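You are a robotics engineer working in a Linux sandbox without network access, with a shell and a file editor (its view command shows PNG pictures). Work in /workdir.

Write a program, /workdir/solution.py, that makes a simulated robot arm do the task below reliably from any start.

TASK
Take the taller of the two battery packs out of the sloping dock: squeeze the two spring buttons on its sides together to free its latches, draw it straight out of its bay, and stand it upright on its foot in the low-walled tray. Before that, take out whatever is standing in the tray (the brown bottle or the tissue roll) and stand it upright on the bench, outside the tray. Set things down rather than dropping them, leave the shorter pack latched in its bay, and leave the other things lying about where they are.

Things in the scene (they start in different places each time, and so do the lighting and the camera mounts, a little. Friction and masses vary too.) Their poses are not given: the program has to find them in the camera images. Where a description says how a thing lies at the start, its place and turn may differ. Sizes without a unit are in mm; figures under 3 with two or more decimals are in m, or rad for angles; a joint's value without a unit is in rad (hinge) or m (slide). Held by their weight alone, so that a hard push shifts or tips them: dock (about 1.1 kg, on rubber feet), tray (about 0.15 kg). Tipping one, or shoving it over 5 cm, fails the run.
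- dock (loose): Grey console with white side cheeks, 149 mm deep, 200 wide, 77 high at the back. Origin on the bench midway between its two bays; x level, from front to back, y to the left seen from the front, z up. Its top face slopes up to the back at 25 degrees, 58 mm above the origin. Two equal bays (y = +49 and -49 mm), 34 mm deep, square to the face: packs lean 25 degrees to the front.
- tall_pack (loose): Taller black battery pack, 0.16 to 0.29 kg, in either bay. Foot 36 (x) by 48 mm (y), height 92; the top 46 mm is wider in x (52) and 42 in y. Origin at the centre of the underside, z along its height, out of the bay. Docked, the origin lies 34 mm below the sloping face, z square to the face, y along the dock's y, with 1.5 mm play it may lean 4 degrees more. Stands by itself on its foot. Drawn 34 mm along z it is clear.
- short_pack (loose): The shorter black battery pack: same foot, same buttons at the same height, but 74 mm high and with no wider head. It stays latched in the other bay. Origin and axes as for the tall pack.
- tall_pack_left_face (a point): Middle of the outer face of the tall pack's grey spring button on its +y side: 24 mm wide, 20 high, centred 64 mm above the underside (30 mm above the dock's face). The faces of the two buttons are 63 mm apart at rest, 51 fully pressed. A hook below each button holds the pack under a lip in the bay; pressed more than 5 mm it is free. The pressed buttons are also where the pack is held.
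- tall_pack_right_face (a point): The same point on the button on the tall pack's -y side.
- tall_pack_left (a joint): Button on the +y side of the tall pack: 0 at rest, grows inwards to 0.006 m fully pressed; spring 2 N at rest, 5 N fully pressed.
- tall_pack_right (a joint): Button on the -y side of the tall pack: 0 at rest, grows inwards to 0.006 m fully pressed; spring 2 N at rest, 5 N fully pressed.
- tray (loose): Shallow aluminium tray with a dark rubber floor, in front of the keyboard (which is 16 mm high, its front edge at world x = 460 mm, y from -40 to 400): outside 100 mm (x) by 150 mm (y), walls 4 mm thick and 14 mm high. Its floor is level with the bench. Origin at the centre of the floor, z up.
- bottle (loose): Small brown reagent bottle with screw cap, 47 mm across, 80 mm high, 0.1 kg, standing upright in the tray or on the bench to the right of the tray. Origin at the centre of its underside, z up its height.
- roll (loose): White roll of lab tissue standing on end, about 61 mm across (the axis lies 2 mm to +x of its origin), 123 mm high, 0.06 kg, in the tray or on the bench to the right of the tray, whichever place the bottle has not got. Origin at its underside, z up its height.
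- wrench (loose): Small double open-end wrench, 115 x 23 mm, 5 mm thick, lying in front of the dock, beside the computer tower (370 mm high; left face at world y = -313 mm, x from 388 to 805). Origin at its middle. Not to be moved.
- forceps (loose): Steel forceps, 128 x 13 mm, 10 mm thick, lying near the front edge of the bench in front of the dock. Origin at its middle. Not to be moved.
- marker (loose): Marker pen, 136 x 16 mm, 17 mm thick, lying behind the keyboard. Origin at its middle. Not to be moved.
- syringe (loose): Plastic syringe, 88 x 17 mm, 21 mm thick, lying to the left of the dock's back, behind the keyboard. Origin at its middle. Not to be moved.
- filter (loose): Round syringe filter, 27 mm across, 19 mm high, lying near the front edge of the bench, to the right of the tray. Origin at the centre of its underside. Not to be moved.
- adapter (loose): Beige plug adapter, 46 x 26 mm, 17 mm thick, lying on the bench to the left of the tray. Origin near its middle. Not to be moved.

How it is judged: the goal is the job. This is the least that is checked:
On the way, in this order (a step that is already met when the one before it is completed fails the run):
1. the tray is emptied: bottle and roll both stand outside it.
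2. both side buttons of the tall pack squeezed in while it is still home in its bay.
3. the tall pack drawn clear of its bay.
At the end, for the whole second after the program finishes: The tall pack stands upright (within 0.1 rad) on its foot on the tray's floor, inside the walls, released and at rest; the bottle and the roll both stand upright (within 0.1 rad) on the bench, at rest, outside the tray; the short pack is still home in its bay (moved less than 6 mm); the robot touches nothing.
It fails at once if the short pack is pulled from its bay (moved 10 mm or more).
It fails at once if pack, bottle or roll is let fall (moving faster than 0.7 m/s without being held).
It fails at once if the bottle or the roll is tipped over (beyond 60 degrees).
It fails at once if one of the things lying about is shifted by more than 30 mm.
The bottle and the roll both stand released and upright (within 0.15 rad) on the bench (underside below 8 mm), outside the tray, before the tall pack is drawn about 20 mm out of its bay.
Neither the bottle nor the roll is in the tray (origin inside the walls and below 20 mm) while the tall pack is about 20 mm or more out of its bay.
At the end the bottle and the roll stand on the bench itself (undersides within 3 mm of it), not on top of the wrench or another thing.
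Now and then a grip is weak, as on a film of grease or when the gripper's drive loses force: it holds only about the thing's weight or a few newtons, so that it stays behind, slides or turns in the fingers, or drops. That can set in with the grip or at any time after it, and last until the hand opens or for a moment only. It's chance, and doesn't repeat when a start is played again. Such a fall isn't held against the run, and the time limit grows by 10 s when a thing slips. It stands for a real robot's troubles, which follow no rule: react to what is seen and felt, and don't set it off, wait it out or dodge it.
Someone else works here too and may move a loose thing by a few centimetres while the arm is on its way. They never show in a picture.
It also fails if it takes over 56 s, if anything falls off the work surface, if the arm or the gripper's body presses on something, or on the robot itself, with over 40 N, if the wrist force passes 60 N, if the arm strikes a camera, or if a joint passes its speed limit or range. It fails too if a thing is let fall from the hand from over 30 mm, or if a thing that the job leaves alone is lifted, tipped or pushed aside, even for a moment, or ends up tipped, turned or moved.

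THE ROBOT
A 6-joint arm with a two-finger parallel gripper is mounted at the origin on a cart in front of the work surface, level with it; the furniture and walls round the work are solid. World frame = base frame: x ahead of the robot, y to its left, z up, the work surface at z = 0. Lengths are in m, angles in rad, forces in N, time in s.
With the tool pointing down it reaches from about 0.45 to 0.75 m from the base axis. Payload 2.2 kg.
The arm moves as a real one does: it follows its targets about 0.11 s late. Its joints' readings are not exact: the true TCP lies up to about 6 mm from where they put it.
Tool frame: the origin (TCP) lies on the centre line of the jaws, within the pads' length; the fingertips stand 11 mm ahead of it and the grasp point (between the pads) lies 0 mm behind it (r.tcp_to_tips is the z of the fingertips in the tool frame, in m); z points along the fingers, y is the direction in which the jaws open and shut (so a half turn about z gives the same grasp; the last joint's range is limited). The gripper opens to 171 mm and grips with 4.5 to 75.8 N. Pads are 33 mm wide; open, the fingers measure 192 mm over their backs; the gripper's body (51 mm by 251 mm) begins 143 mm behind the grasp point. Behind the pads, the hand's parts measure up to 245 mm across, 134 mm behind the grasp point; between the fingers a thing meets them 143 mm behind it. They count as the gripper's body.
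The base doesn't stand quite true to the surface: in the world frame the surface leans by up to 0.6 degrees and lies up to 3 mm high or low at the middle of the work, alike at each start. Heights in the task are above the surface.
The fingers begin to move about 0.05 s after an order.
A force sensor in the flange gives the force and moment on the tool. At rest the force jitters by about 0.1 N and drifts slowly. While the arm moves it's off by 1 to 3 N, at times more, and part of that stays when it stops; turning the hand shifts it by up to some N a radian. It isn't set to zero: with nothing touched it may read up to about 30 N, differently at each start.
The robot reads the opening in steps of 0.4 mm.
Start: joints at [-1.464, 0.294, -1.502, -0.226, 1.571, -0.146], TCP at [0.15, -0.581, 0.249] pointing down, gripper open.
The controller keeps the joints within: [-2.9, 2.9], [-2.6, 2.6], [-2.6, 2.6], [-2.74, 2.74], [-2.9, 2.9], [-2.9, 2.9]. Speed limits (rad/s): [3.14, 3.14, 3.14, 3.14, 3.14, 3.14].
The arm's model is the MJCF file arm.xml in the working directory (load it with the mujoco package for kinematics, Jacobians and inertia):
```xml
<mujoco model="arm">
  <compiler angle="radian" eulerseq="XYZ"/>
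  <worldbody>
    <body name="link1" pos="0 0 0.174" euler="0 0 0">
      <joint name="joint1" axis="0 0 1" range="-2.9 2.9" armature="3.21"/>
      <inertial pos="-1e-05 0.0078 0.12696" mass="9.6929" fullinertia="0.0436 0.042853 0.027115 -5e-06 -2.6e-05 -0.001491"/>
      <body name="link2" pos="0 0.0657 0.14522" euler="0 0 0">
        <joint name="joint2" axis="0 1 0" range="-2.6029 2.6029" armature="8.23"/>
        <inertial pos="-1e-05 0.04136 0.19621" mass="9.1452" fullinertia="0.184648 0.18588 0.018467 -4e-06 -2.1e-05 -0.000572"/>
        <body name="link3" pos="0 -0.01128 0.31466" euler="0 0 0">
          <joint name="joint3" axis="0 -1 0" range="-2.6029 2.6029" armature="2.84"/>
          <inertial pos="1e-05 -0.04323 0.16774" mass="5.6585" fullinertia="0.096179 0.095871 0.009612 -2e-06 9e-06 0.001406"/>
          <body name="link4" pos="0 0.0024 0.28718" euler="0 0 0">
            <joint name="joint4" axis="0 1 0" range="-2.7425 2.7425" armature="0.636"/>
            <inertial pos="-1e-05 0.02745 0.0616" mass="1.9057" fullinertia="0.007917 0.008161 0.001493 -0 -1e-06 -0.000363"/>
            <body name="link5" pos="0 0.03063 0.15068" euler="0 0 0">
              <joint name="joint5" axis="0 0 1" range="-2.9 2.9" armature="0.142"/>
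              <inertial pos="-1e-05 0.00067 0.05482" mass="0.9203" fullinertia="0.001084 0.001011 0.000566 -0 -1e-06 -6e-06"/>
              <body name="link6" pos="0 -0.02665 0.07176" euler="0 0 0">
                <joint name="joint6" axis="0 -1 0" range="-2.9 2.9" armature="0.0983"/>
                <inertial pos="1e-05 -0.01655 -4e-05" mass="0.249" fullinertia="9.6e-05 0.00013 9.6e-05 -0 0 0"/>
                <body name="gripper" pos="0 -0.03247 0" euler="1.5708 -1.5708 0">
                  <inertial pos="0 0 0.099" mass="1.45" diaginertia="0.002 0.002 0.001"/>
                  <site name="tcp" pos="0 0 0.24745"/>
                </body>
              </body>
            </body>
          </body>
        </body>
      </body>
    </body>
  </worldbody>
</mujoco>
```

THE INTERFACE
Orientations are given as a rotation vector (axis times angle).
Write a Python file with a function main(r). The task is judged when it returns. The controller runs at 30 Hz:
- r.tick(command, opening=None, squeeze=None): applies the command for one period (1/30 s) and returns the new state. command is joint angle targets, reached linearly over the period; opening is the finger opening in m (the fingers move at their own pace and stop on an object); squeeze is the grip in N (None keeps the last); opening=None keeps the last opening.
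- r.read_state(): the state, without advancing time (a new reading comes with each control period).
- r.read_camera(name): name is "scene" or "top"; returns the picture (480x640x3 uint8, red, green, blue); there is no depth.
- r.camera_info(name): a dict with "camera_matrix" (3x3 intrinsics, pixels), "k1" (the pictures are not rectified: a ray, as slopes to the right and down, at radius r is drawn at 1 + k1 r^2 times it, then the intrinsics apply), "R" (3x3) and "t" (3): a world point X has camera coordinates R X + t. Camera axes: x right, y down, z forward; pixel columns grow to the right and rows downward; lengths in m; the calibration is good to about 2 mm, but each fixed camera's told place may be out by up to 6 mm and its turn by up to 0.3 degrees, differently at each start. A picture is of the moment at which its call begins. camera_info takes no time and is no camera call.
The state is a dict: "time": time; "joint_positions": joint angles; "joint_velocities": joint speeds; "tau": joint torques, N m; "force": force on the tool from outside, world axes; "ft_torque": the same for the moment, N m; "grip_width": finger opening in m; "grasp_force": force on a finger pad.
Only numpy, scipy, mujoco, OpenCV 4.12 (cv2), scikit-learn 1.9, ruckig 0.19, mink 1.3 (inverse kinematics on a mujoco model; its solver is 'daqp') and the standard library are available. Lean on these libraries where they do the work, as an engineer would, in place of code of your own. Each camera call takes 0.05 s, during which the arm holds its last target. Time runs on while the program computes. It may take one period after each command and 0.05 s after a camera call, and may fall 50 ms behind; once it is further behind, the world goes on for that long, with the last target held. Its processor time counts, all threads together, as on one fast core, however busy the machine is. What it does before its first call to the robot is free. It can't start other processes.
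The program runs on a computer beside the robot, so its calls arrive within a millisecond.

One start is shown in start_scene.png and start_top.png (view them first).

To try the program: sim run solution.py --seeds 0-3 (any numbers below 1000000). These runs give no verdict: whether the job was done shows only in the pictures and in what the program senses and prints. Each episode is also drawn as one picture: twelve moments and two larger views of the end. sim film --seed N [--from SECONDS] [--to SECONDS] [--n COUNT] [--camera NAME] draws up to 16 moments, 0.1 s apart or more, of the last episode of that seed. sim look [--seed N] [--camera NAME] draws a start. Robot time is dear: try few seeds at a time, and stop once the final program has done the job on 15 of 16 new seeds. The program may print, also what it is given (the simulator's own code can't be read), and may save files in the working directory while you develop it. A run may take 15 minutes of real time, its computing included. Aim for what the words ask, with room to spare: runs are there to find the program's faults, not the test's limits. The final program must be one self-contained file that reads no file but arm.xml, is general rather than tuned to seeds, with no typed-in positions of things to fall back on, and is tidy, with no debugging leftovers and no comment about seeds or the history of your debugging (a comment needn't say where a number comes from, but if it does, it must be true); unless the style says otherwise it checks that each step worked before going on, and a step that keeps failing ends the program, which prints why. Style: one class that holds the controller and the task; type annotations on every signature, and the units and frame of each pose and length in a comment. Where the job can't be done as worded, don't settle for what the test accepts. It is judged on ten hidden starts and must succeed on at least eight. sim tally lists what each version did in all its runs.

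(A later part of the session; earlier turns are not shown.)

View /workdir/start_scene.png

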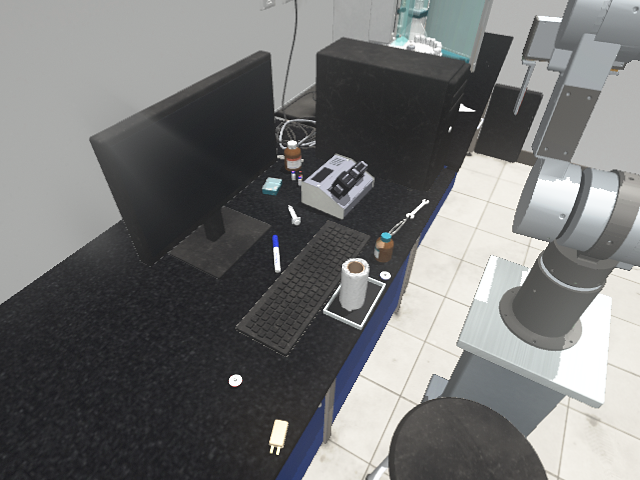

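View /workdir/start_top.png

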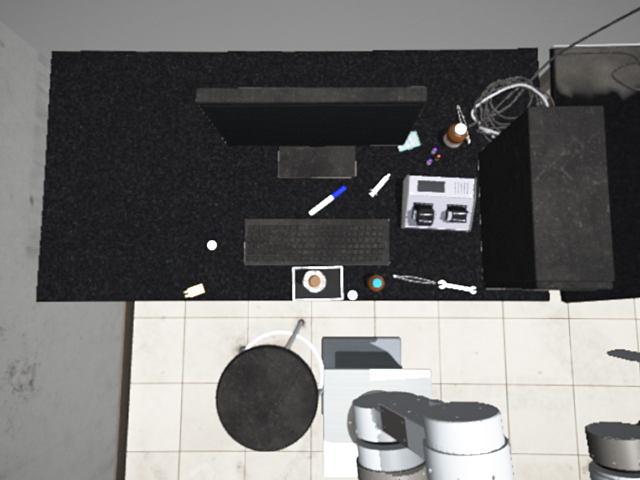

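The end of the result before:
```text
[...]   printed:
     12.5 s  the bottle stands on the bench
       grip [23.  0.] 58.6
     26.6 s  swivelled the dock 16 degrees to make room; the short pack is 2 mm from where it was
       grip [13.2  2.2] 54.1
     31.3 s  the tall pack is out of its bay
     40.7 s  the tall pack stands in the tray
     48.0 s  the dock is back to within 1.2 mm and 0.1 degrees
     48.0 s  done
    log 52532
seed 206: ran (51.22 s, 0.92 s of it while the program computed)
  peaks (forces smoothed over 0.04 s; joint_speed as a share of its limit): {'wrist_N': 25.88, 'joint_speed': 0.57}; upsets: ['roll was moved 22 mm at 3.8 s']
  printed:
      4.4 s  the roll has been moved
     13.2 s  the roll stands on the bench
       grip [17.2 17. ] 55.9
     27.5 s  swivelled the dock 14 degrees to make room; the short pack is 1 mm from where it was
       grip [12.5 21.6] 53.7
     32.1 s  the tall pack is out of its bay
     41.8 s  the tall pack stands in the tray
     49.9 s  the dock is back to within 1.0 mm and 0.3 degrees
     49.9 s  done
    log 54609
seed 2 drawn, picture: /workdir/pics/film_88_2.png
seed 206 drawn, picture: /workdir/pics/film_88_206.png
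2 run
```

```bash
cd /workdir && grep -n "LATEST_RESTORE" solution.py && awk 'length>120' solution.py | wc -l && cat solution.py
```

```bash
cd /workdir && cat ends.py; sim tally | tail -30
```

```text
96:LATEST_RESTORE = 46.0  # s: any later, turning the dock back could run past the time limit
1009:        if self.state["time"] > LATEST_RESTORE:
0
"""Empty the tray, unlatch the tall battery pack from its dock and stand it in the tray.

Units are m, rad, N and s unless a comment says otherwise.
World frame: the robot's base frame (x ahead, y left, z up), with z = 0 on the bench.
A hand pose is (x, y, z, yaw, pitch, roll): the TCP in the world frame, then intrinsic z-y-x
Euler angles. All three angles zero means fingers straight down and jaws along world y.
A flat pose is (x, y, yaw) of a thing's origin on the bench, in the world frame.
A hold is (lean, tip back): the hand's turn from the pack's axis towards the pack's +y, then its
turn about the jaws' axis towards the pack's +x.

The hand is wider than the room between the dock's right bay and the computer tower, so there it
leans away from the tower. Where no usable lean is enough, the dock is first swivelled a few
degrees about the short pack, which so stays in its place, and is turned back at the end.
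"""
import itertools
from functools import partial
from typing import Any, Callable, Optional, Sequence

import cv2
import mink
import mujoco
import numpy as np
import ruckig
from scipy.optimize import least_squares
from scipy.spatial.transform import Rotation

Array = np.ndarray
Camera = dict[str, Any]
Pictures = dict[str, Array]
Outline = tuple[str, Camera, Array]  # camera's name, camera, a convex body's corners (m, world)


def box(low: Sequence[float], high: Sequence[float]) -> Array:
    """The corners of the box between two opposite corners (m, the caller's frame)."""
    return np.array(list(itertools.product(*zip(low, high))))


PERIOD = 1 / 30  # s
CAMERAS = ("top", "scene")
DOWN = np.array([0, 0, -1.0])  # world frame

# Furniture (m, world frame). The keyboard is the landmark that the cameras are corrected on.
KEYBOARD = np.array([(x, y, 0.015) for x in (0.460, 0.599) for y in (-0.040, 0.400)])
TOWER_FACE_Y = -0.313
TOWER_HEIGHT = 0.370
# The part of the bench that is searched (m, world frame), as a grid.
CELL = 0.002
GRID_X = np.arange(0.32, 0.80, CELL)
GRID_Y = np.arange(-0.34, 0.62, CELL)

# Dock (m, dock frame): the corners of its outline, the bays' y, the face's slope (rad) and height.
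DOCK = np.array([(x, y, z) for y in (-0.101, 0.101) for x, z in
                 ((-0.049, 0), (-0.049, 0.035), (0.036, 0.075), (0.097, 0.075), (0.097, 0))])
BAYS_Y = (0.049, -0.049)
SLOPE = np.radians(25)
FACE_HEIGHT = 0.058
BAY_DEPTH = 0.034
PACK_PITCH = -SLOPE - np.radians(3.5)  # rad: a docked pack rests on the front of its play
# Packs (m, pack frame).
TALL_HEIGHT = 0.092
SHORT_HEIGHT = 0.074
STRIPE_X = 0.010  # two light stripes run across each pack's top, this far either side of the middle
BUTTON_HEIGHT = 0.064
BUTTON_LENGTH = 0.020
PRESSED_WIDTH = 0.051  # between the buttons' faces
# Tray (m, tray frame): half sizes to the middle of the rim, and the rim's height.
TRAY_HALF = np.array([0.048, 0.073])
TRAY_HEIGHT = 0.014
# Bottle and roll (m, own frame): width, height, height at which the coloured disc that marks their
# top appears, and height at which they are gripped.
STANDING = {
    "bottle": {"width": 0.047, "height": 0.080, "mark": 0.075, "grip": 0.034},
    "roll": {"width": 0.061, "height": 0.123, "mark": 0.121, "grip": 0.050},
}

# Hand (m, tool frame): the parts that could meet the tower, and the light part seen in pictures.
HAND_HULL = np.vstack([box((-0.0255, -0.1255, -0.247), (0.0255, 0.1255, -0.143)),
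                       box((-0.0165, -0.1225, -0.143), (0.0165, 0.1225, -0.134))])
HAND_SEEN = box((-0.0267, -0.1263, -0.245), (0.0267, 0.1263, -0.157))
SHUT_TIPS = box((-0.0165, -0.0105, 0), (0.0165, 0.0105, 0))  # the shut fingers' end, about its middle
FINGERS_DOWN = np.diag([1.0, -1.0, -1.0])  # tool axes in the world frame at zero angles

# At distances from the base axis (m), how far (rad) the elbow lets the hand pitch towards the base.
PITCH_IN_REACH = ((0.48, 0.64), np.radians((0, 30)))
TOWER_MARGIN = 0.003  # m
MAX_LEAN = np.radians(14.5)  # beyond it a pad meets the pack's head before its button is fully in
EASY_LEAN = np.radians(12.5)  # what a swivel of the dock aims for
MAX_SWIVEL = np.radians(18)
DRAW = 0.060  # m along the bay: clears it even if the pack has slid to the fingertips
TRAVEL_Z = 0.205  # m, world: TCP height at which fingers and pack pass over all on the bench
CARRY_GAP = 0.028  # m, from the bench to the underside of a thing carried low
CARRY_YAW = -0.55  # rad, world: the scene camera sees the bottle or the roll between the fingers
PACK_OPENING = 0.079  # m
SEATING = 0.004  # m that leaning pads slide down the buttons as they close
FULL_OPENING = 0.171  # m
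LATEST_RESTORE = 46.0  # s: any later, turning the dock back could run past the time limit
ATTEMPTS = 4


class PackMover:
    """Sight, arm control and the task."""

    def __init__(self, robot: Any) -> None:
        cv2.setNumThreads(1)
        self.config = mink.Configuration(mujoco.MjModel.from_xml_path("arm.xml"))
        self.tcp_task = mink.FrameTask("tcp", "site", position_cost=1.0, orientation_cost=0.3)
        self.joint_limits = [mink.ConfigurationLimit(self.config.model)]
        self.robot = robot
        self.state = robot.read_state()
        self.joints = np.array(self.state["joint_positions"])  # rad, last command
        self.offset = np.zeros(3)  # m, world: the TCP as seen, less the TCP by joint readings
        self.pose = self.measured_pose()  # hand pose, last command
        self.cameras = {name: dict(robot.camera_info(name)) for name in CAMERAS}
        self.dock = np.zeros(3)  # flat pose, set by survey()
        self.dock_home: Optional[Array] = None  # its flat pose before any swivel
        self.tray = np.zeros(3)  # flat pose, set by survey()
        self.bay_y = 0.0  # m, dock frame: the tall pack's bay, set by survey()
        self.perch = np.zeros(2)  # m, see on_tall_pack(): zero while the tall pack is home
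        self.hold = np.zeros(2)  # rad, pack frame: the hold of the latest grip on the buttons
        self.grip_height = BUTTON_HEIGHT  # m, pack frame: where the TCP holds the pack
        self.standing: dict[str, Array] = {}  # m, world x and y: bottle and roll, as last seen
        self.spot = np.zeros(2)  # m, world: the clear place for what stands in the tray
        self.clutter = np.zeros((len(GRID_X), len(GRID_Y)), bool)  # grid cells taken at the start

    def say(self, text: str) -> None:
        """Print a line of the run's report."""
        print(f"{self.state['time']:5.1f} s  {text}")

    # ---------------------------------------------------------------- geometry

    @staticmethod
    def rotation(angles: Array) -> Array:
        """The matrix of (yaw, pitch, roll) in rad."""
        return Rotation.from_euler("ZYX", angles).as_matrix()

    @staticmethod
    def hand_angles(yaw: float, pitch: float, hold: Array) -> Array:
        """The hand's angles for a hold on a pack that has a yaw and a pitch (rad, world)."""
        pack = Rotation.from_euler("ZY", [yaw, pitch])
        return (pack * Rotation.from_euler("XY", [-hold[0], hold[1]])).as_euler("ZYX")

    @staticmethod
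    def place(points: Array, flat: Array) -> Array:
        """Points (m, a thing's frame) in the world frame, given the thing's flat pose."""
        c, s = np.cos(flat[2]), np.sin(flat[2])
        return points @ np.array([[c, s, 0], [-s, c, 0], [0, 0, 1]]) + [flat[0], flat[1], 0]

    def docked(self, points: Array, dock: Array, bay_y: float) -> Array:
        """Points (m, pack frame) in the world frame, for the pack at bay_y (m) of a flat pose."""
        tilted = (points - [0.002, 0, BAY_DEPTH]) @ self.rotation(np.array([0, PACK_PITCH, 0])).T
        return self.place(tilted + [0, bay_y, FACE_HEIGHT], dock)

    @staticmethod
    def perch_tilt(perch: Array) -> float:
        """How much further forwards (rad) than at home a perched pack leans, over the bay's edge."""
        return float(np.arctan2(perch[0], TALL_HEIGHT + perch[1] - BAY_DEPTH))

    def on_tall_pack(self, points: Array, dock: Array, perch: Array) -> Array:
        """Points of the tall pack (m, pack frame) in the world frame, in a dock at a flat pose.

        perch (m, frame of the pack at home) is how far its top lies forwards of and above home.
        """
        top = np.array([0, 0, TALL_HEIGHT])
        tilted = (points - top) @ self.rotation(np.array([0, -self.perch_tilt(perch), 0])).T
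        return self.docked(tilted + top + [-perch[0], 0, perch[1]], dock, self.bay_y)

    def on_hand(self, points: Array, pose: Array) -> Array:
        """Points (m, tool frame) in the world frame, with the hand at a hand pose."""
        return points @ (self.rotation(pose[3:]) @ FINGERS_DOWN).T + pose[:3]

    def backed_off(self, pose: Array, distance: float) -> Array:
        """A hand pose drawn back along the fingers by distance (m)."""
        return np.r_[self.on_hand(np.array([0, 0, -distance]), pose), pose[3:]]

    def tower_gap(self, pose: Array) -> float:
        """How far (m) the hand stays left of the tower's face at a hand pose."""
        return float(self.on_hand(HAND_HULL, pose)[:, 1].min() - TOWER_FACE_Y)

    def bay_axis(self, dock: Array) -> Array:
        """The direction (world) out of the bays of a dock at a flat pose."""
        return self.rotation(np.array([dock[2], -SLOPE, 0]))[:, 2]

    def pivot(self, dock: Array) -> Array:
        """The short pack's origin (m, world x and y) in a dock at a flat pose."""
        return self.docked(np.zeros(3), dock, -self.bay_y)[:2]

    def swivelled(self, point: Array, centre: Array, angle: float) -> Array:
        """A point turned by angle (rad) about a centre (both m, world x and y)."""
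        return self.place(np.r_[point - centre, 0], np.r_[centre, angle])[:2]

    def in_tray(self, point: Array, margin: float = 0.0) -> bool:
        """Whether a point (m, world) lies within the tray's rim, widened by margin (m)."""
        local = self.place(np.r_[point[:2] - self.tray[:2], 0], np.array([0, 0, -self.tray[2]]))
        return bool(np.all(np.abs(local[:2]) < TRAY_HALF + margin))

    # ---------------------------------------------------------------- sight

    def look(self, names: Sequence[str] = CAMERAS) -> Pictures:
        pictures = {name: self.robot.read_camera(name) for name in names}
        self.state = self.robot.read_state()
        return pictures

    @staticmethod
    def project(camera: Camera, points: Array) -> Array:
        """Pixels (column, row) of points (m, world)."""
        local = points @ camera["R"].T + camera["t"]
        slope = local[:, :2] / local[:, 2:]
        slope *= 1 + camera["k1"] * (slope[:, :1] ** 2 + slope[:, 1:] ** 2)
        matrix = camera["camera_matrix"]
        return slope * np.diag(matrix)[:2] + matrix[:2, 2]

    @staticmethod
    def corrected(camera: Camera, change: Array) -> Camera:
        """The camera shifted by change[:3] (m, world) and turned by change[3:] (rad, world)."""
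        turned = camera["R"] @ cv2.Rodrigues(change[3:])[0]
        return {**camera, "R": turned, "t": turned @ (camera["R"].T @ camera["t"] - change[:3])}

    def eye(self, name: str) -> Array:
        """Where a camera is (m, world)."""
        return -self.cameras[name]["R"].T @ self.cameras[name]["t"]

    def plan_view(self, pictures: Pictures, name: str, height: float) -> Array:
        """A camera's picture redrawn on the grid, true for whatever lies at height (m, world)."""
        x, y = np.meshgrid(GRID_X, GRID_Y, indexing="ij")
        points = np.column_stack([x.ravel(), y.ravel(), np.full(x.size, height)])
        pixels = self.project(self.cameras[name], points).reshape(*x.shape, 2).astype(np.float32)
        return cv2.remap(pictures[name], pixels, None, cv2.INTER_LINEAR).astype(np.float32)

    @staticmethod
    def best_match(image: Array, template: Callable[[Array, Array], Array], half_size: float,
                   yaws: Sequence[float]) -> tuple[Array, float]:
        """The flat pose at which a template fits a plan view best, and its score.

        template(x, y) gives weights over +-half_size (m, the thing's frame); the score is the
        mean of the image under the positive weights less that under the negative ones.
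        """
        steps = np.arange(-round(half_size / CELL), round(half_size / CELL) + 1) * CELL
        u, v = np.meshgrid(steps, steps, indexing="ij")
        best, best_score = np.zeros(3), -np.inf
        for yaw in yaws:
            c, s = np.cos(yaw), np.sin(yaw)
            weights = template(c * u + s * v, c * v - s * u)
            kernel = np.where(weights > 0, 1 / np.sum(weights > 0), 1 / np.sum(weights < 0))
            scores = cv2.filter2D(image, -1, (kernel * weights).astype(np.float32),
                                  borderType=cv2.BORDER_CONSTANT)
            i, j = np.unravel_index(scores.argmax(), scores.shape)
            if scores[i, j] > best_score:
                best, best_score = np.array([GRID_X[i], GRID_Y[j], yaw]), float(scores[i, j])
        return best, best_score

    @staticmethod
    def find_edges(grey: Array, corners: Array, reach: float) -> tuple[Array, Array, Array, int]:
        """Light-to-dark edges within reach (pixels) of the outline of corners (pixels).

        Returns, per edge point found, its weights on the corners, the outline's normal and the
        pixel; then the number of points tried.
        """
        hull = cv2.convexHull(corners.astype(np.float32), returnPoints=False).ravel()
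        weights, normals = [], []
        for a, b in zip(hull, np.roll(hull, -1)):
            side = corners[b] - corners[a]
            length = np.linalg.norm(side)
            along = np.arange(2.5, length - 2, 1.5) / length
            weight = np.zeros((len(along), len(corners)))
            weight[:, a], weight[:, b] = 1 - along, along
            weights.append(weight)
            normals.append(np.tile([side[1] / length, -side[0] / length], (len(along), 1)))
        weights, normals = np.vstack(weights), np.vstack(normals)
        start = weights @ corners
        steps = np.arange(-reach - 2, reach + 2.1, 0.5)
        probes = (start[:, None] + steps[:, None] * normals[:, None]).astype(np.float32)
        profile = cv2.remap(grey, probes, None, cv2.INTER_LINEAR)
        fall = profile[:, :-2] - profile[:, 2:]
        window = fall[:, 3:-3].argmax(axis=1)[:, None] + np.arange(7)
        fall = np.take_along_axis(fall, window, axis=1)
        mass = np.maximum(fall - 0.2 * fall[:, 3:4], 1e-6)
        shift = (mass * steps[window + 1]).sum(axis=1) / mass.sum(axis=1)
        found = fall[:, 3] > 12
        pixels = start + shift[:, None] * normals
        return weights[found], normals[found], pixels[found], len(found)

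    def fit(self, greys: Pictures, outlines: Callable[[Array], list[Outline]], guess: Array,
            spread: Array, reaches: Sequence[float]) -> tuple[Array, float]:
        """Adjust the parameters of outlines() until they lie on the pictures' edges.
< truncated lines 288-771 >
... pictures that confirm it."""
        for _ in range(ATTEMPTS):
            self.move(self.before_buttons(distance))
            self.rest(0.2)
            pictures = self.look()
            if self.update_dock(pictures) < 0.006:
                return pictures
            self.say("the dock has been moved")
        raise RuntimeError("the dock keeps moving")

    def reach_dock(self) -> None:
        """Go to the tall pack, and take the hand's height from a touch on its top."""
        self.step(self.pose, 0.0, 10.0)
        hover = self.before_buttons(0.10)
        self.move(self.raised(TRAVEL_Z), np.r_[hover[0], hover[1] + 0.03, TRAVEL_Z, hover[3:]], hover)
        self.find_hand(self.hover_at_dock(0.10))
        for _ in range(ATTEMPTS):
            axis = self.rotation(np.array([self.dock[2], PACK_PITCH, 0]))[:, 2]
            top = self.docked(np.array([0, 0, TALL_HEIGHT]), self.dock, self.bay_y)
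            touch = self.backed_off(np.r_[top, self.before_buttons(0.0)[3:]], self.robot.tcp_to_tips)
            tips = self.on_hand(SHUT_TIPS + [0, 0, self.robot.tcp_to_tips], touch)
            touch[:3] -= axis * np.min((tips - top) @ axis)
            self.move(touch + np.r_[0.016 * axis, 0, 0, 0], speed=0.15)
            touched = self.feel(-axis, 0.0, 0.025)
            error = (self.pose[:3] - touch[:3]) @ axis
            self.move(self.backed_off(self.pose, 0.012))
            if touched and self.update_dock(self.look()) < 0.006:
                self.shift_hand(np.array([0, 0, -error / axis[2]]))
                return
            self.hover_at_dock(0.10)
        raise RuntimeError("the tall pack's top is not where it was seen")

    def grip_buttons(self) -> Optional[Array]:
        """Close on both buttons alike; return the untouched force reading (N, world), or None."""
        self.jaws(PACK_OPENING)
        self.hover_at_dock(0.055)
        grip, self.hold = self.button_grip(self.dock)
        self.move(self.backed_off(grip, 0.055))
        seating = SEATING if self.hold[0] > np.radians(5) else 0.0
        if not self.slide_in(self.backed_off(grip, seating)):
            self.say("the fingers met something on the way to the buttons")
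            return None
        zero = self.rest(0.2)
        _, jaw_axis, backwards = self.rotation(grip[3:]).T
        pressed = self.held_width(self.hold[0])
        for opening in np.linspace(pressed + 0.016, pressed + 0.003, 12):
            self.give_way(zero, jaw_axis[None], np.zeros(3), opening, 7.0)
        # Leaning pads that stick would rock the pack as the buttons go in: keep them sliding.
        for _ in range(12):
            self.give_way(zero, jaw_axis[None], -backwards * seating / (12 * PERIOD), 0.0, 9.0)
        for _ in range(12):
            self.give_way(zero, np.eye(3), np.zeros(3), 0.0, 45.0)
        return zero

    def let_go_at_dock(self) -> None:
        """Open the fingers and draw them back from the pack."""
        self.jaws(PACK_OPENING)
        self.move(self.backed_off(self.pose, 0.055), speed=0.15)

    def plan_swivel(self) -> float:
        """The least turn (rad) of the dock about the short pack that lets the hand lean easily.

        It is cut short where the dock would come near the tower or anything on the bench.
        """
        taken = self.clutter | self.find_tall_things(self.look(["scene"]))
        taken &= ~self.cells_under(self.place(DOCK, self.dock), 0.005)
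        best = 0.0
        for angle in -np.arange(0.02, MAX_SWIVEL, 0.02):
            dock = np.r_[self.swivelled(self.dock[:2], self.pivot(self.dock), angle),
                         self.dock[2] + angle]
            corners = self.place(DOCK, dock)
            if (corners[:, 1].min() < TOWER_FACE_Y + 0.006
                    or np.any(taken & self.cells_under(corners, 0.005))):
                break
            best = angle
            if self.lean_needed(dock) <= EASY_LEAN:
                break
        return best

    def swivel_dock(self, angle: float) -> None:
        """By the docked tall pack, turn the dock through angle (rad) about the short pack."""
        zero = self.grip_buttons()
        if self.dock_home is None:
            self.dock_home = self.dock
        centre, goal = self.pivot(self.dock), self.dock[2] + angle
        for _ in range(8 if zero is not None else 0):
            turn, pivot = np.clip(goal - self.dock[2], -0.06, 0.0), self.pivot(self.dock)
            if turn > -0.012 and np.linalg.norm(pivot - centre) < 0.0025:
                break
            pose = self.pose + [0, 0, 0, turn, 0, 0]
            pose[:2] = self.swivelled(pose[:2], pivot, turn) + centre - pivot
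            pose[1] += max(0.0, 0.002 - self.tower_gap(pose))
            if not self.move(pose, speed=0.03,
                             stop=lambda: np.linalg.norm(self.state["force"] - zero) > 25):
                break
            self.rest(0.15)
            self.dock, _ = self.track_dock(self.look(), self.dock + [0, 0, turn / 2])
        self.let_go_at_dock()
        self.say(f"swivelled the dock {np.degrees(goal - angle - self.dock[2]):.0f} degrees to make "
                 f"room; the short pack is {np.linalg.norm(self.pivot(self.dock) - centre) * 1000:.0f}"
                 " mm from where it was")

    def held_width(self, lean: float) -> float:
        """The opening (m) with both buttons pressed in by pads that lean (rad) against them."""
        return PRESSED_WIDTH * np.cos(lean) + BUTTON_LENGTH * np.sin(lean)

    def draw_pack(self, slack: float) -> bool:
        """Squeeze the buttons and draw the pack clear; if that fails, leave it in its bay.

        slack (m) is how much wider than fully pressed the grip may be.
        """
        zero = self.grip_buttons()
        if zero is None:
            return False
        width, start = self.state["grip_width"], self.pose
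        if not PRESSED_WIDTH - 0.0025 < width < self.held_width(self.hold[0]) + slack:
            self.say("the buttons are not pressed in")
            return False
        axis = self.bay_axis(self.dock)
        foot = self.on_tall_pack(np.zeros(3), self.dock, self.perch)
        self.grip_height = float(np.linalg.norm(start[:3] - foot))
        across = self.rotation(np.array([self.dock[2], -SLOPE, 0]))[:, :2].T
        drawn, strained = 0.0, 0
        while drawn < DRAW:
            speed = np.interp(drawn, [0.004, 0.014, DRAW - 0.01, DRAW], [0.018, 0.07, 0.07, 0.03])
            self.give_way(zero, across, speed * axis)
            drawn += speed * PERIOD
            strained = strained + 1 if (zero - self.state["force"]) @ axis > 7.5 else 0
            slipped = abs(self.state["grip_width"] - width) > 0.0045 or self.state["grasp_force"] < 8
            if strained > 1 or slipped:
                self.say("the grip on the pack gave way" if slipped else "the pack is still latched")
                self.move(start, speed=0.04, stop=lambda: (self.state["force"] - zero) @ axis > 5)
                return False
        return True

    def take_pack(self) -> None:
        """Get the tall pack out of the dock and into the hand."""
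        self.reach_dock()
        for tolerance in np.radians((0, 2)):
            if self.lean_needed(self.dock) > MAX_LEAN + tolerance and (angle := self.plan_swivel()):
                self.swivel_dock(angle)
        for attempt in range(ATTEMPTS):
            if self.draw_pack(0.001 + 0.0015 * attempt):
                self.say("the tall pack is out of its bay")
                return
            self.let_go_at_dock()
            self.perch = self.find_perch(self.hover_at_dock(0.15))
        raise RuntimeError("the tall pack could not be drawn out")

    def pack_yaw(self) -> float:
        """The yaw (rad, world) at which the pack is carried and stood.

        A hand tipped far back would be out of reach behind the pack, so it goes to the pack's right.
        """
        return self.tray[2] - (np.pi / 2 if self.hold[1] > np.radians(30) else 0.0)

    def carry_pose(self, where: Array) -> Array:
        """The hand pose that holds the pack upright and low over where (m, world x and y).

        The opening tells how far the pack has come square to the pads since it was gripped.
        """
        width = self.state["grip_width"]
        if width < 0.035:
            raise RuntimeError("the tall pack fell out of the hand")
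        leans = np.linspace(0, self.hold[0], 30)
        lean = leans[self.held_width(leans) <= max(width + 0.0015, PRESSED_WIDTH)].max()
        angles = self.hand_angles(self.pack_yaw(), 0.0, np.array([lean, self.hold[1]]))
        return np.r_[where, self.grip_height + CARRY_GAP, angles]

    def lower_over_keys(self, where: Array) -> None:
        """Come down to carrying height at where (m, world), allowing for a pack that has slid."""
        low = self.carry_pose(where)
        by_head = self.state["grip_width"] < PRESSED_WIDTH - 0.003
        slide = 0.04 if by_head else 0.02  # m, the most by which it can be too low for the keys
        self.move(low + [0, 0, slide, 0, 0, 0], speed=0.3)
        if self.feel(DOWN, slide, slide + 0.003):
            self.say("the pack has slid down in the fingers")
            self.grip_height = self.pose[2] - KEYBOARD[0, 2]
            self.move(self.carry_pose(where))

    def stand_pack(self) -> None:
        """Carry the pack over the dock, then low along the keyboard, and set it down in the tray."""
        over_keys = np.array([KEYBOARD[:, 0].mean(), KEYBOARD[:, 1].min() + 0.10])  # m, world
        upright = self.hand_angles(self.pack_yaw(), 0.0, self.hold)
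        self.move(self.raised(TRAVEL_Z) + [0, 0.01, 0, 0, 0, 0],
                  np.r_[over_keys, TRAVEL_Z, upright], speed=0.35)
        self.lower_over_keys(over_keys)
        self.update_tray(self.look(["scene"]))
        behind_tray = np.array([over_keys[0] - 0.03, self.tray[1] - 0.02])  # m, world
        way = [self.carry_pose(behind_tray)]
        for _ in range(ATTEMPTS):
            self.move(*way, self.carry_pose(self.tray[:2]), speed=0.25)
            self.rest(0.1)
            self.update_tray(self.look(["scene"]))
            way = []
            if np.linalg.norm(self.tray[:2] - self.pose[:2]) < 0.010:
                break
            self.say("the tray has been moved")
        else:
            raise RuntimeError("the tray keeps moving")
        if not self.set_down(self.grip_height, 0.028):
            self.say("the pack was not felt to land: it must have slid up in the fingers")
        self.jaws(PACK_OPENING + 0.01)
        self.move(self.backed_off(self.pose, 0.07), speed=0.2)
        self.move(np.r_[over_keys - [0, 0.04], TRAVEL_Z, 0, 0, 0])

    def check_pack(self) -> None:
        """Confirm by sight that the pack's top is where that of a pack standing in the tray is."""
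        pictures = self.look(["scene"])
        self.update_tray(pictures)
        greys = self.greys(pictures)
        flats = [np.r_[self.tray[:2], self.pack_yaw() + turn] for turn in (-0.2, 0.0, 0.2)]
        contrast = max(self.stripe_contrast(greys, partial(self.place, flat=flat), TALL_HEIGHT, 20)
                       for flat in flats)
        if contrast < 20:
            raise RuntimeError("the tall pack is not seen standing in the tray")
        self.say("the tall pack stands in the tray")

    def dock_grip(self, dock: Array, y: float) -> Array:
        """The hand pose across the front and back of a dock at a flat pose, at y (m, dock frame)."""
        middle = (DOCK[:, 0].min() + DOCK[:, 0].max()) / 2
        return np.r_[self.place(np.array([middle, y, 0.029]), dock), dock[2] - np.pi / 2, 0, 0]

    def find_dock_grip(self, home: Array) -> float:
        """Where (y in m, dock frame) there is room to grip the dock, as it is and at flat pose home.

        In front of the dock only bottle and roll are tall enough to meet a finger.
        """
        tall = self.find_tall_things(self.look(["scene"]))
        finger = box((-0.0165, 0.074, 0), (0.0165, FULL_OPENING / 2 + 0.011, 0))  # m, tool frame
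        for y in np.arange(-0.06, 0.06, 0.01):
            poses = [self.dock_grip(dock, y) for dock in (self.dock, home)]
            front, back = (self.cells_under(np.vstack([self.on_hand(finger * [1, side, 1], pose)
                                                       for pose in poses]), 0.005) for side in (1, -1))
            if (min(map(self.tower_gap, poses)) > 0.012
                    and not np.any(front & tall) and not np.any(back & self.clutter)):
                return float(y)
        raise RuntimeError("there is no room for the fingers to turn the dock back")

    def restore_dock(self, home: Array) -> None:
        """Put the swivelled dock back at flat pose home."""
        if self.state["time"] > LATEST_RESTORE:
            raise RuntimeError("there is no time left to turn the dock back")
        y = self.find_dock_grip(home)
        self.step(self.pose, FULL_OPENING, 30.0)
        grip = self.dock_grip(self.dock, y)
        clear_z = 0.14  # m, world: TCP height at which the fingertips pass over the short pack
        # The hand finishes its quarter turn well left of the tower.
        self.move(np.r_[self.pose[0], -0.11, TRAVEL_Z, grip[3:]], np.r_[grip[:2], clear_z, grip[3:]])
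        self.rest(0.1)
        self.update_dock(self.look())
        if (self.slide_in(self.dock_grip(self.dock, y))
                and abs(self.jaws(0.0) - np.ptp(DOCK[:, 0])) < 0.008):
            zero = self.rest(0.1)
            for _ in range(3):
                self.dock, _ = self.track_dock(self.look(), self.dock)
                if np.all(np.abs(home - self.dock) < [0.001, 0.001, 0.01]):
                    break
                change = self.dock_grip(home, y) - self.dock_grip(self.dock, y)
                if not self.move(self.pose + change, speed=0.05,
                                 stop=lambda: np.linalg.norm(self.state["force"] - zero) > 30):
                    break
                self.dock = home
                self.rest(0.15)
        self.jaws(FULL_OPENING)
        self.move(self.raised(clear_z), speed=0.25)
        self.update_dock(self.look())
        shift, turn = np.linalg.norm(self.dock[:2] - home[:2]), abs(self.dock[2] - home[2])
        if shift > 0.005 or turn > 0.04:
            raise RuntimeError("the dock could not be turned back")
        self.say(f"the dock is back to within {shift * 1000:.1f} mm and {np.degrees(turn):.1f} degrees")

    def run(self) -> None:
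        self.survey()
        self.empty_tray()
        self.take_pack()
        self.stand_pack()
        self.check_pack()
        if self.dock_home is not None:
            self.restore_dock(self.dock_home)
        self.say("done")


def main(r: Any) -> None:
    """Do the job; a step that keeps failing ends it, with the reason printed."""
    mover = PackMover(r)
    try:
        mover.run()
    except RuntimeError as error:
        mover.say(f"stopped: {error}")
```

```text
import cv2,sys,glob,os,numpy as np
o=[]
for s in sys.argv[1:]:
    im=cv2.imread(max(glob.glob(f'pics/film_*_{s}.png'),key=os.path.getmtime))
    c=np.hstack([im[820:970,150:470],im[800:1080,770:1040][::1][:,:]  if 0 else cv2.resize(im[800:1080,760:1040],(150,150),interpolation=cv2.INTER_AREA)])
    a=cv2.resize(im[810:970,150:470],None,fx=1.9,fy=1.9,interpolation=cv2.INTER_CUBIC);b=cv2.resize(im[800:1090,760:1050],(a.shape[0],)*2,interpolation=cv2.INTER_CUBIC)
    c=(255*(np.hstack([a,b])/255)**.6).astype('u1');cv2.putText(c,s,(5,25),0,.9,(0,255,0),2);o.append(c)
cv2.imwrite('pics/a.png',np.vstack([np.hstack(o[i:i+2]) for i in range(0,len(o),2)]))
versions 1-9: 25 runs
version 10, dev.py: 1 runs, on seeds 3; peak wrist force 22 N, highest fall 0 mm, largest shift of a thing to be left alone 0 mm
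version 11, dev.py: 6 runs, on seeds 12-17; peak wrist force 29 N, highest fall 0 mm, largest shift of a thing to be left alone 13 mm
version 12, dev.py: 3 runs, on seeds 6,13-14; peak wrist force 30 N, highest fall 5 mm, largest shift of a thing to be left alone 0 mm
version 13, dev.py: 1 runs, on seeds 14; peak wrist force 24 N, highest fall 1 mm, largest shift of a thing to be left alone 0 mm
version 14, dev2.py: 24 runs, on seeds 100-123; peak wrist force 0 N, highest fall 0 mm, largest shift of a thing to be left alone 0 mm
version 15, dev.py: 2 runs, on seeds 102,123; peak wrist force 22 N, highest fall 0 mm, largest shift of a thing to be left alone 8 mm
version 16, dev.py: 2 runs, on seeds 107,113; peak wrist force 7 N, highest fall 0 mm, largest shift of a thing to be left alone 0 mm
version 17, dev.py: 2 runs, on seeds 102,121; peak wrist force 31 N, highest fall 0 mm, largest shift of a thing to be left alone 13 mm
version 18, dev.py: 2 runs, on seeds 107,113; peak wrist force 22 N, highest fall 2 mm, largest shift of a thing to be left alone 4 mm
version 19, dev.py: 2 runs, on seeds 107,113; peak wrist force 22 N, highest fall 2 mm, largest shift of a thing to be left alone 4 mm
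version 20, solution.py: 16 runs, on seeds 200-215; peak wrist force 27 N, highest fall 0 mm, largest shift of a thing to be left alone 14 mm
version 21, dev.py: 2 runs, on seeds 2,206; peak wrist force 26 N, highest fall 0 mm, largest shift of a thing to be left alone 1 mm
The program as it stands hasn't run.
```

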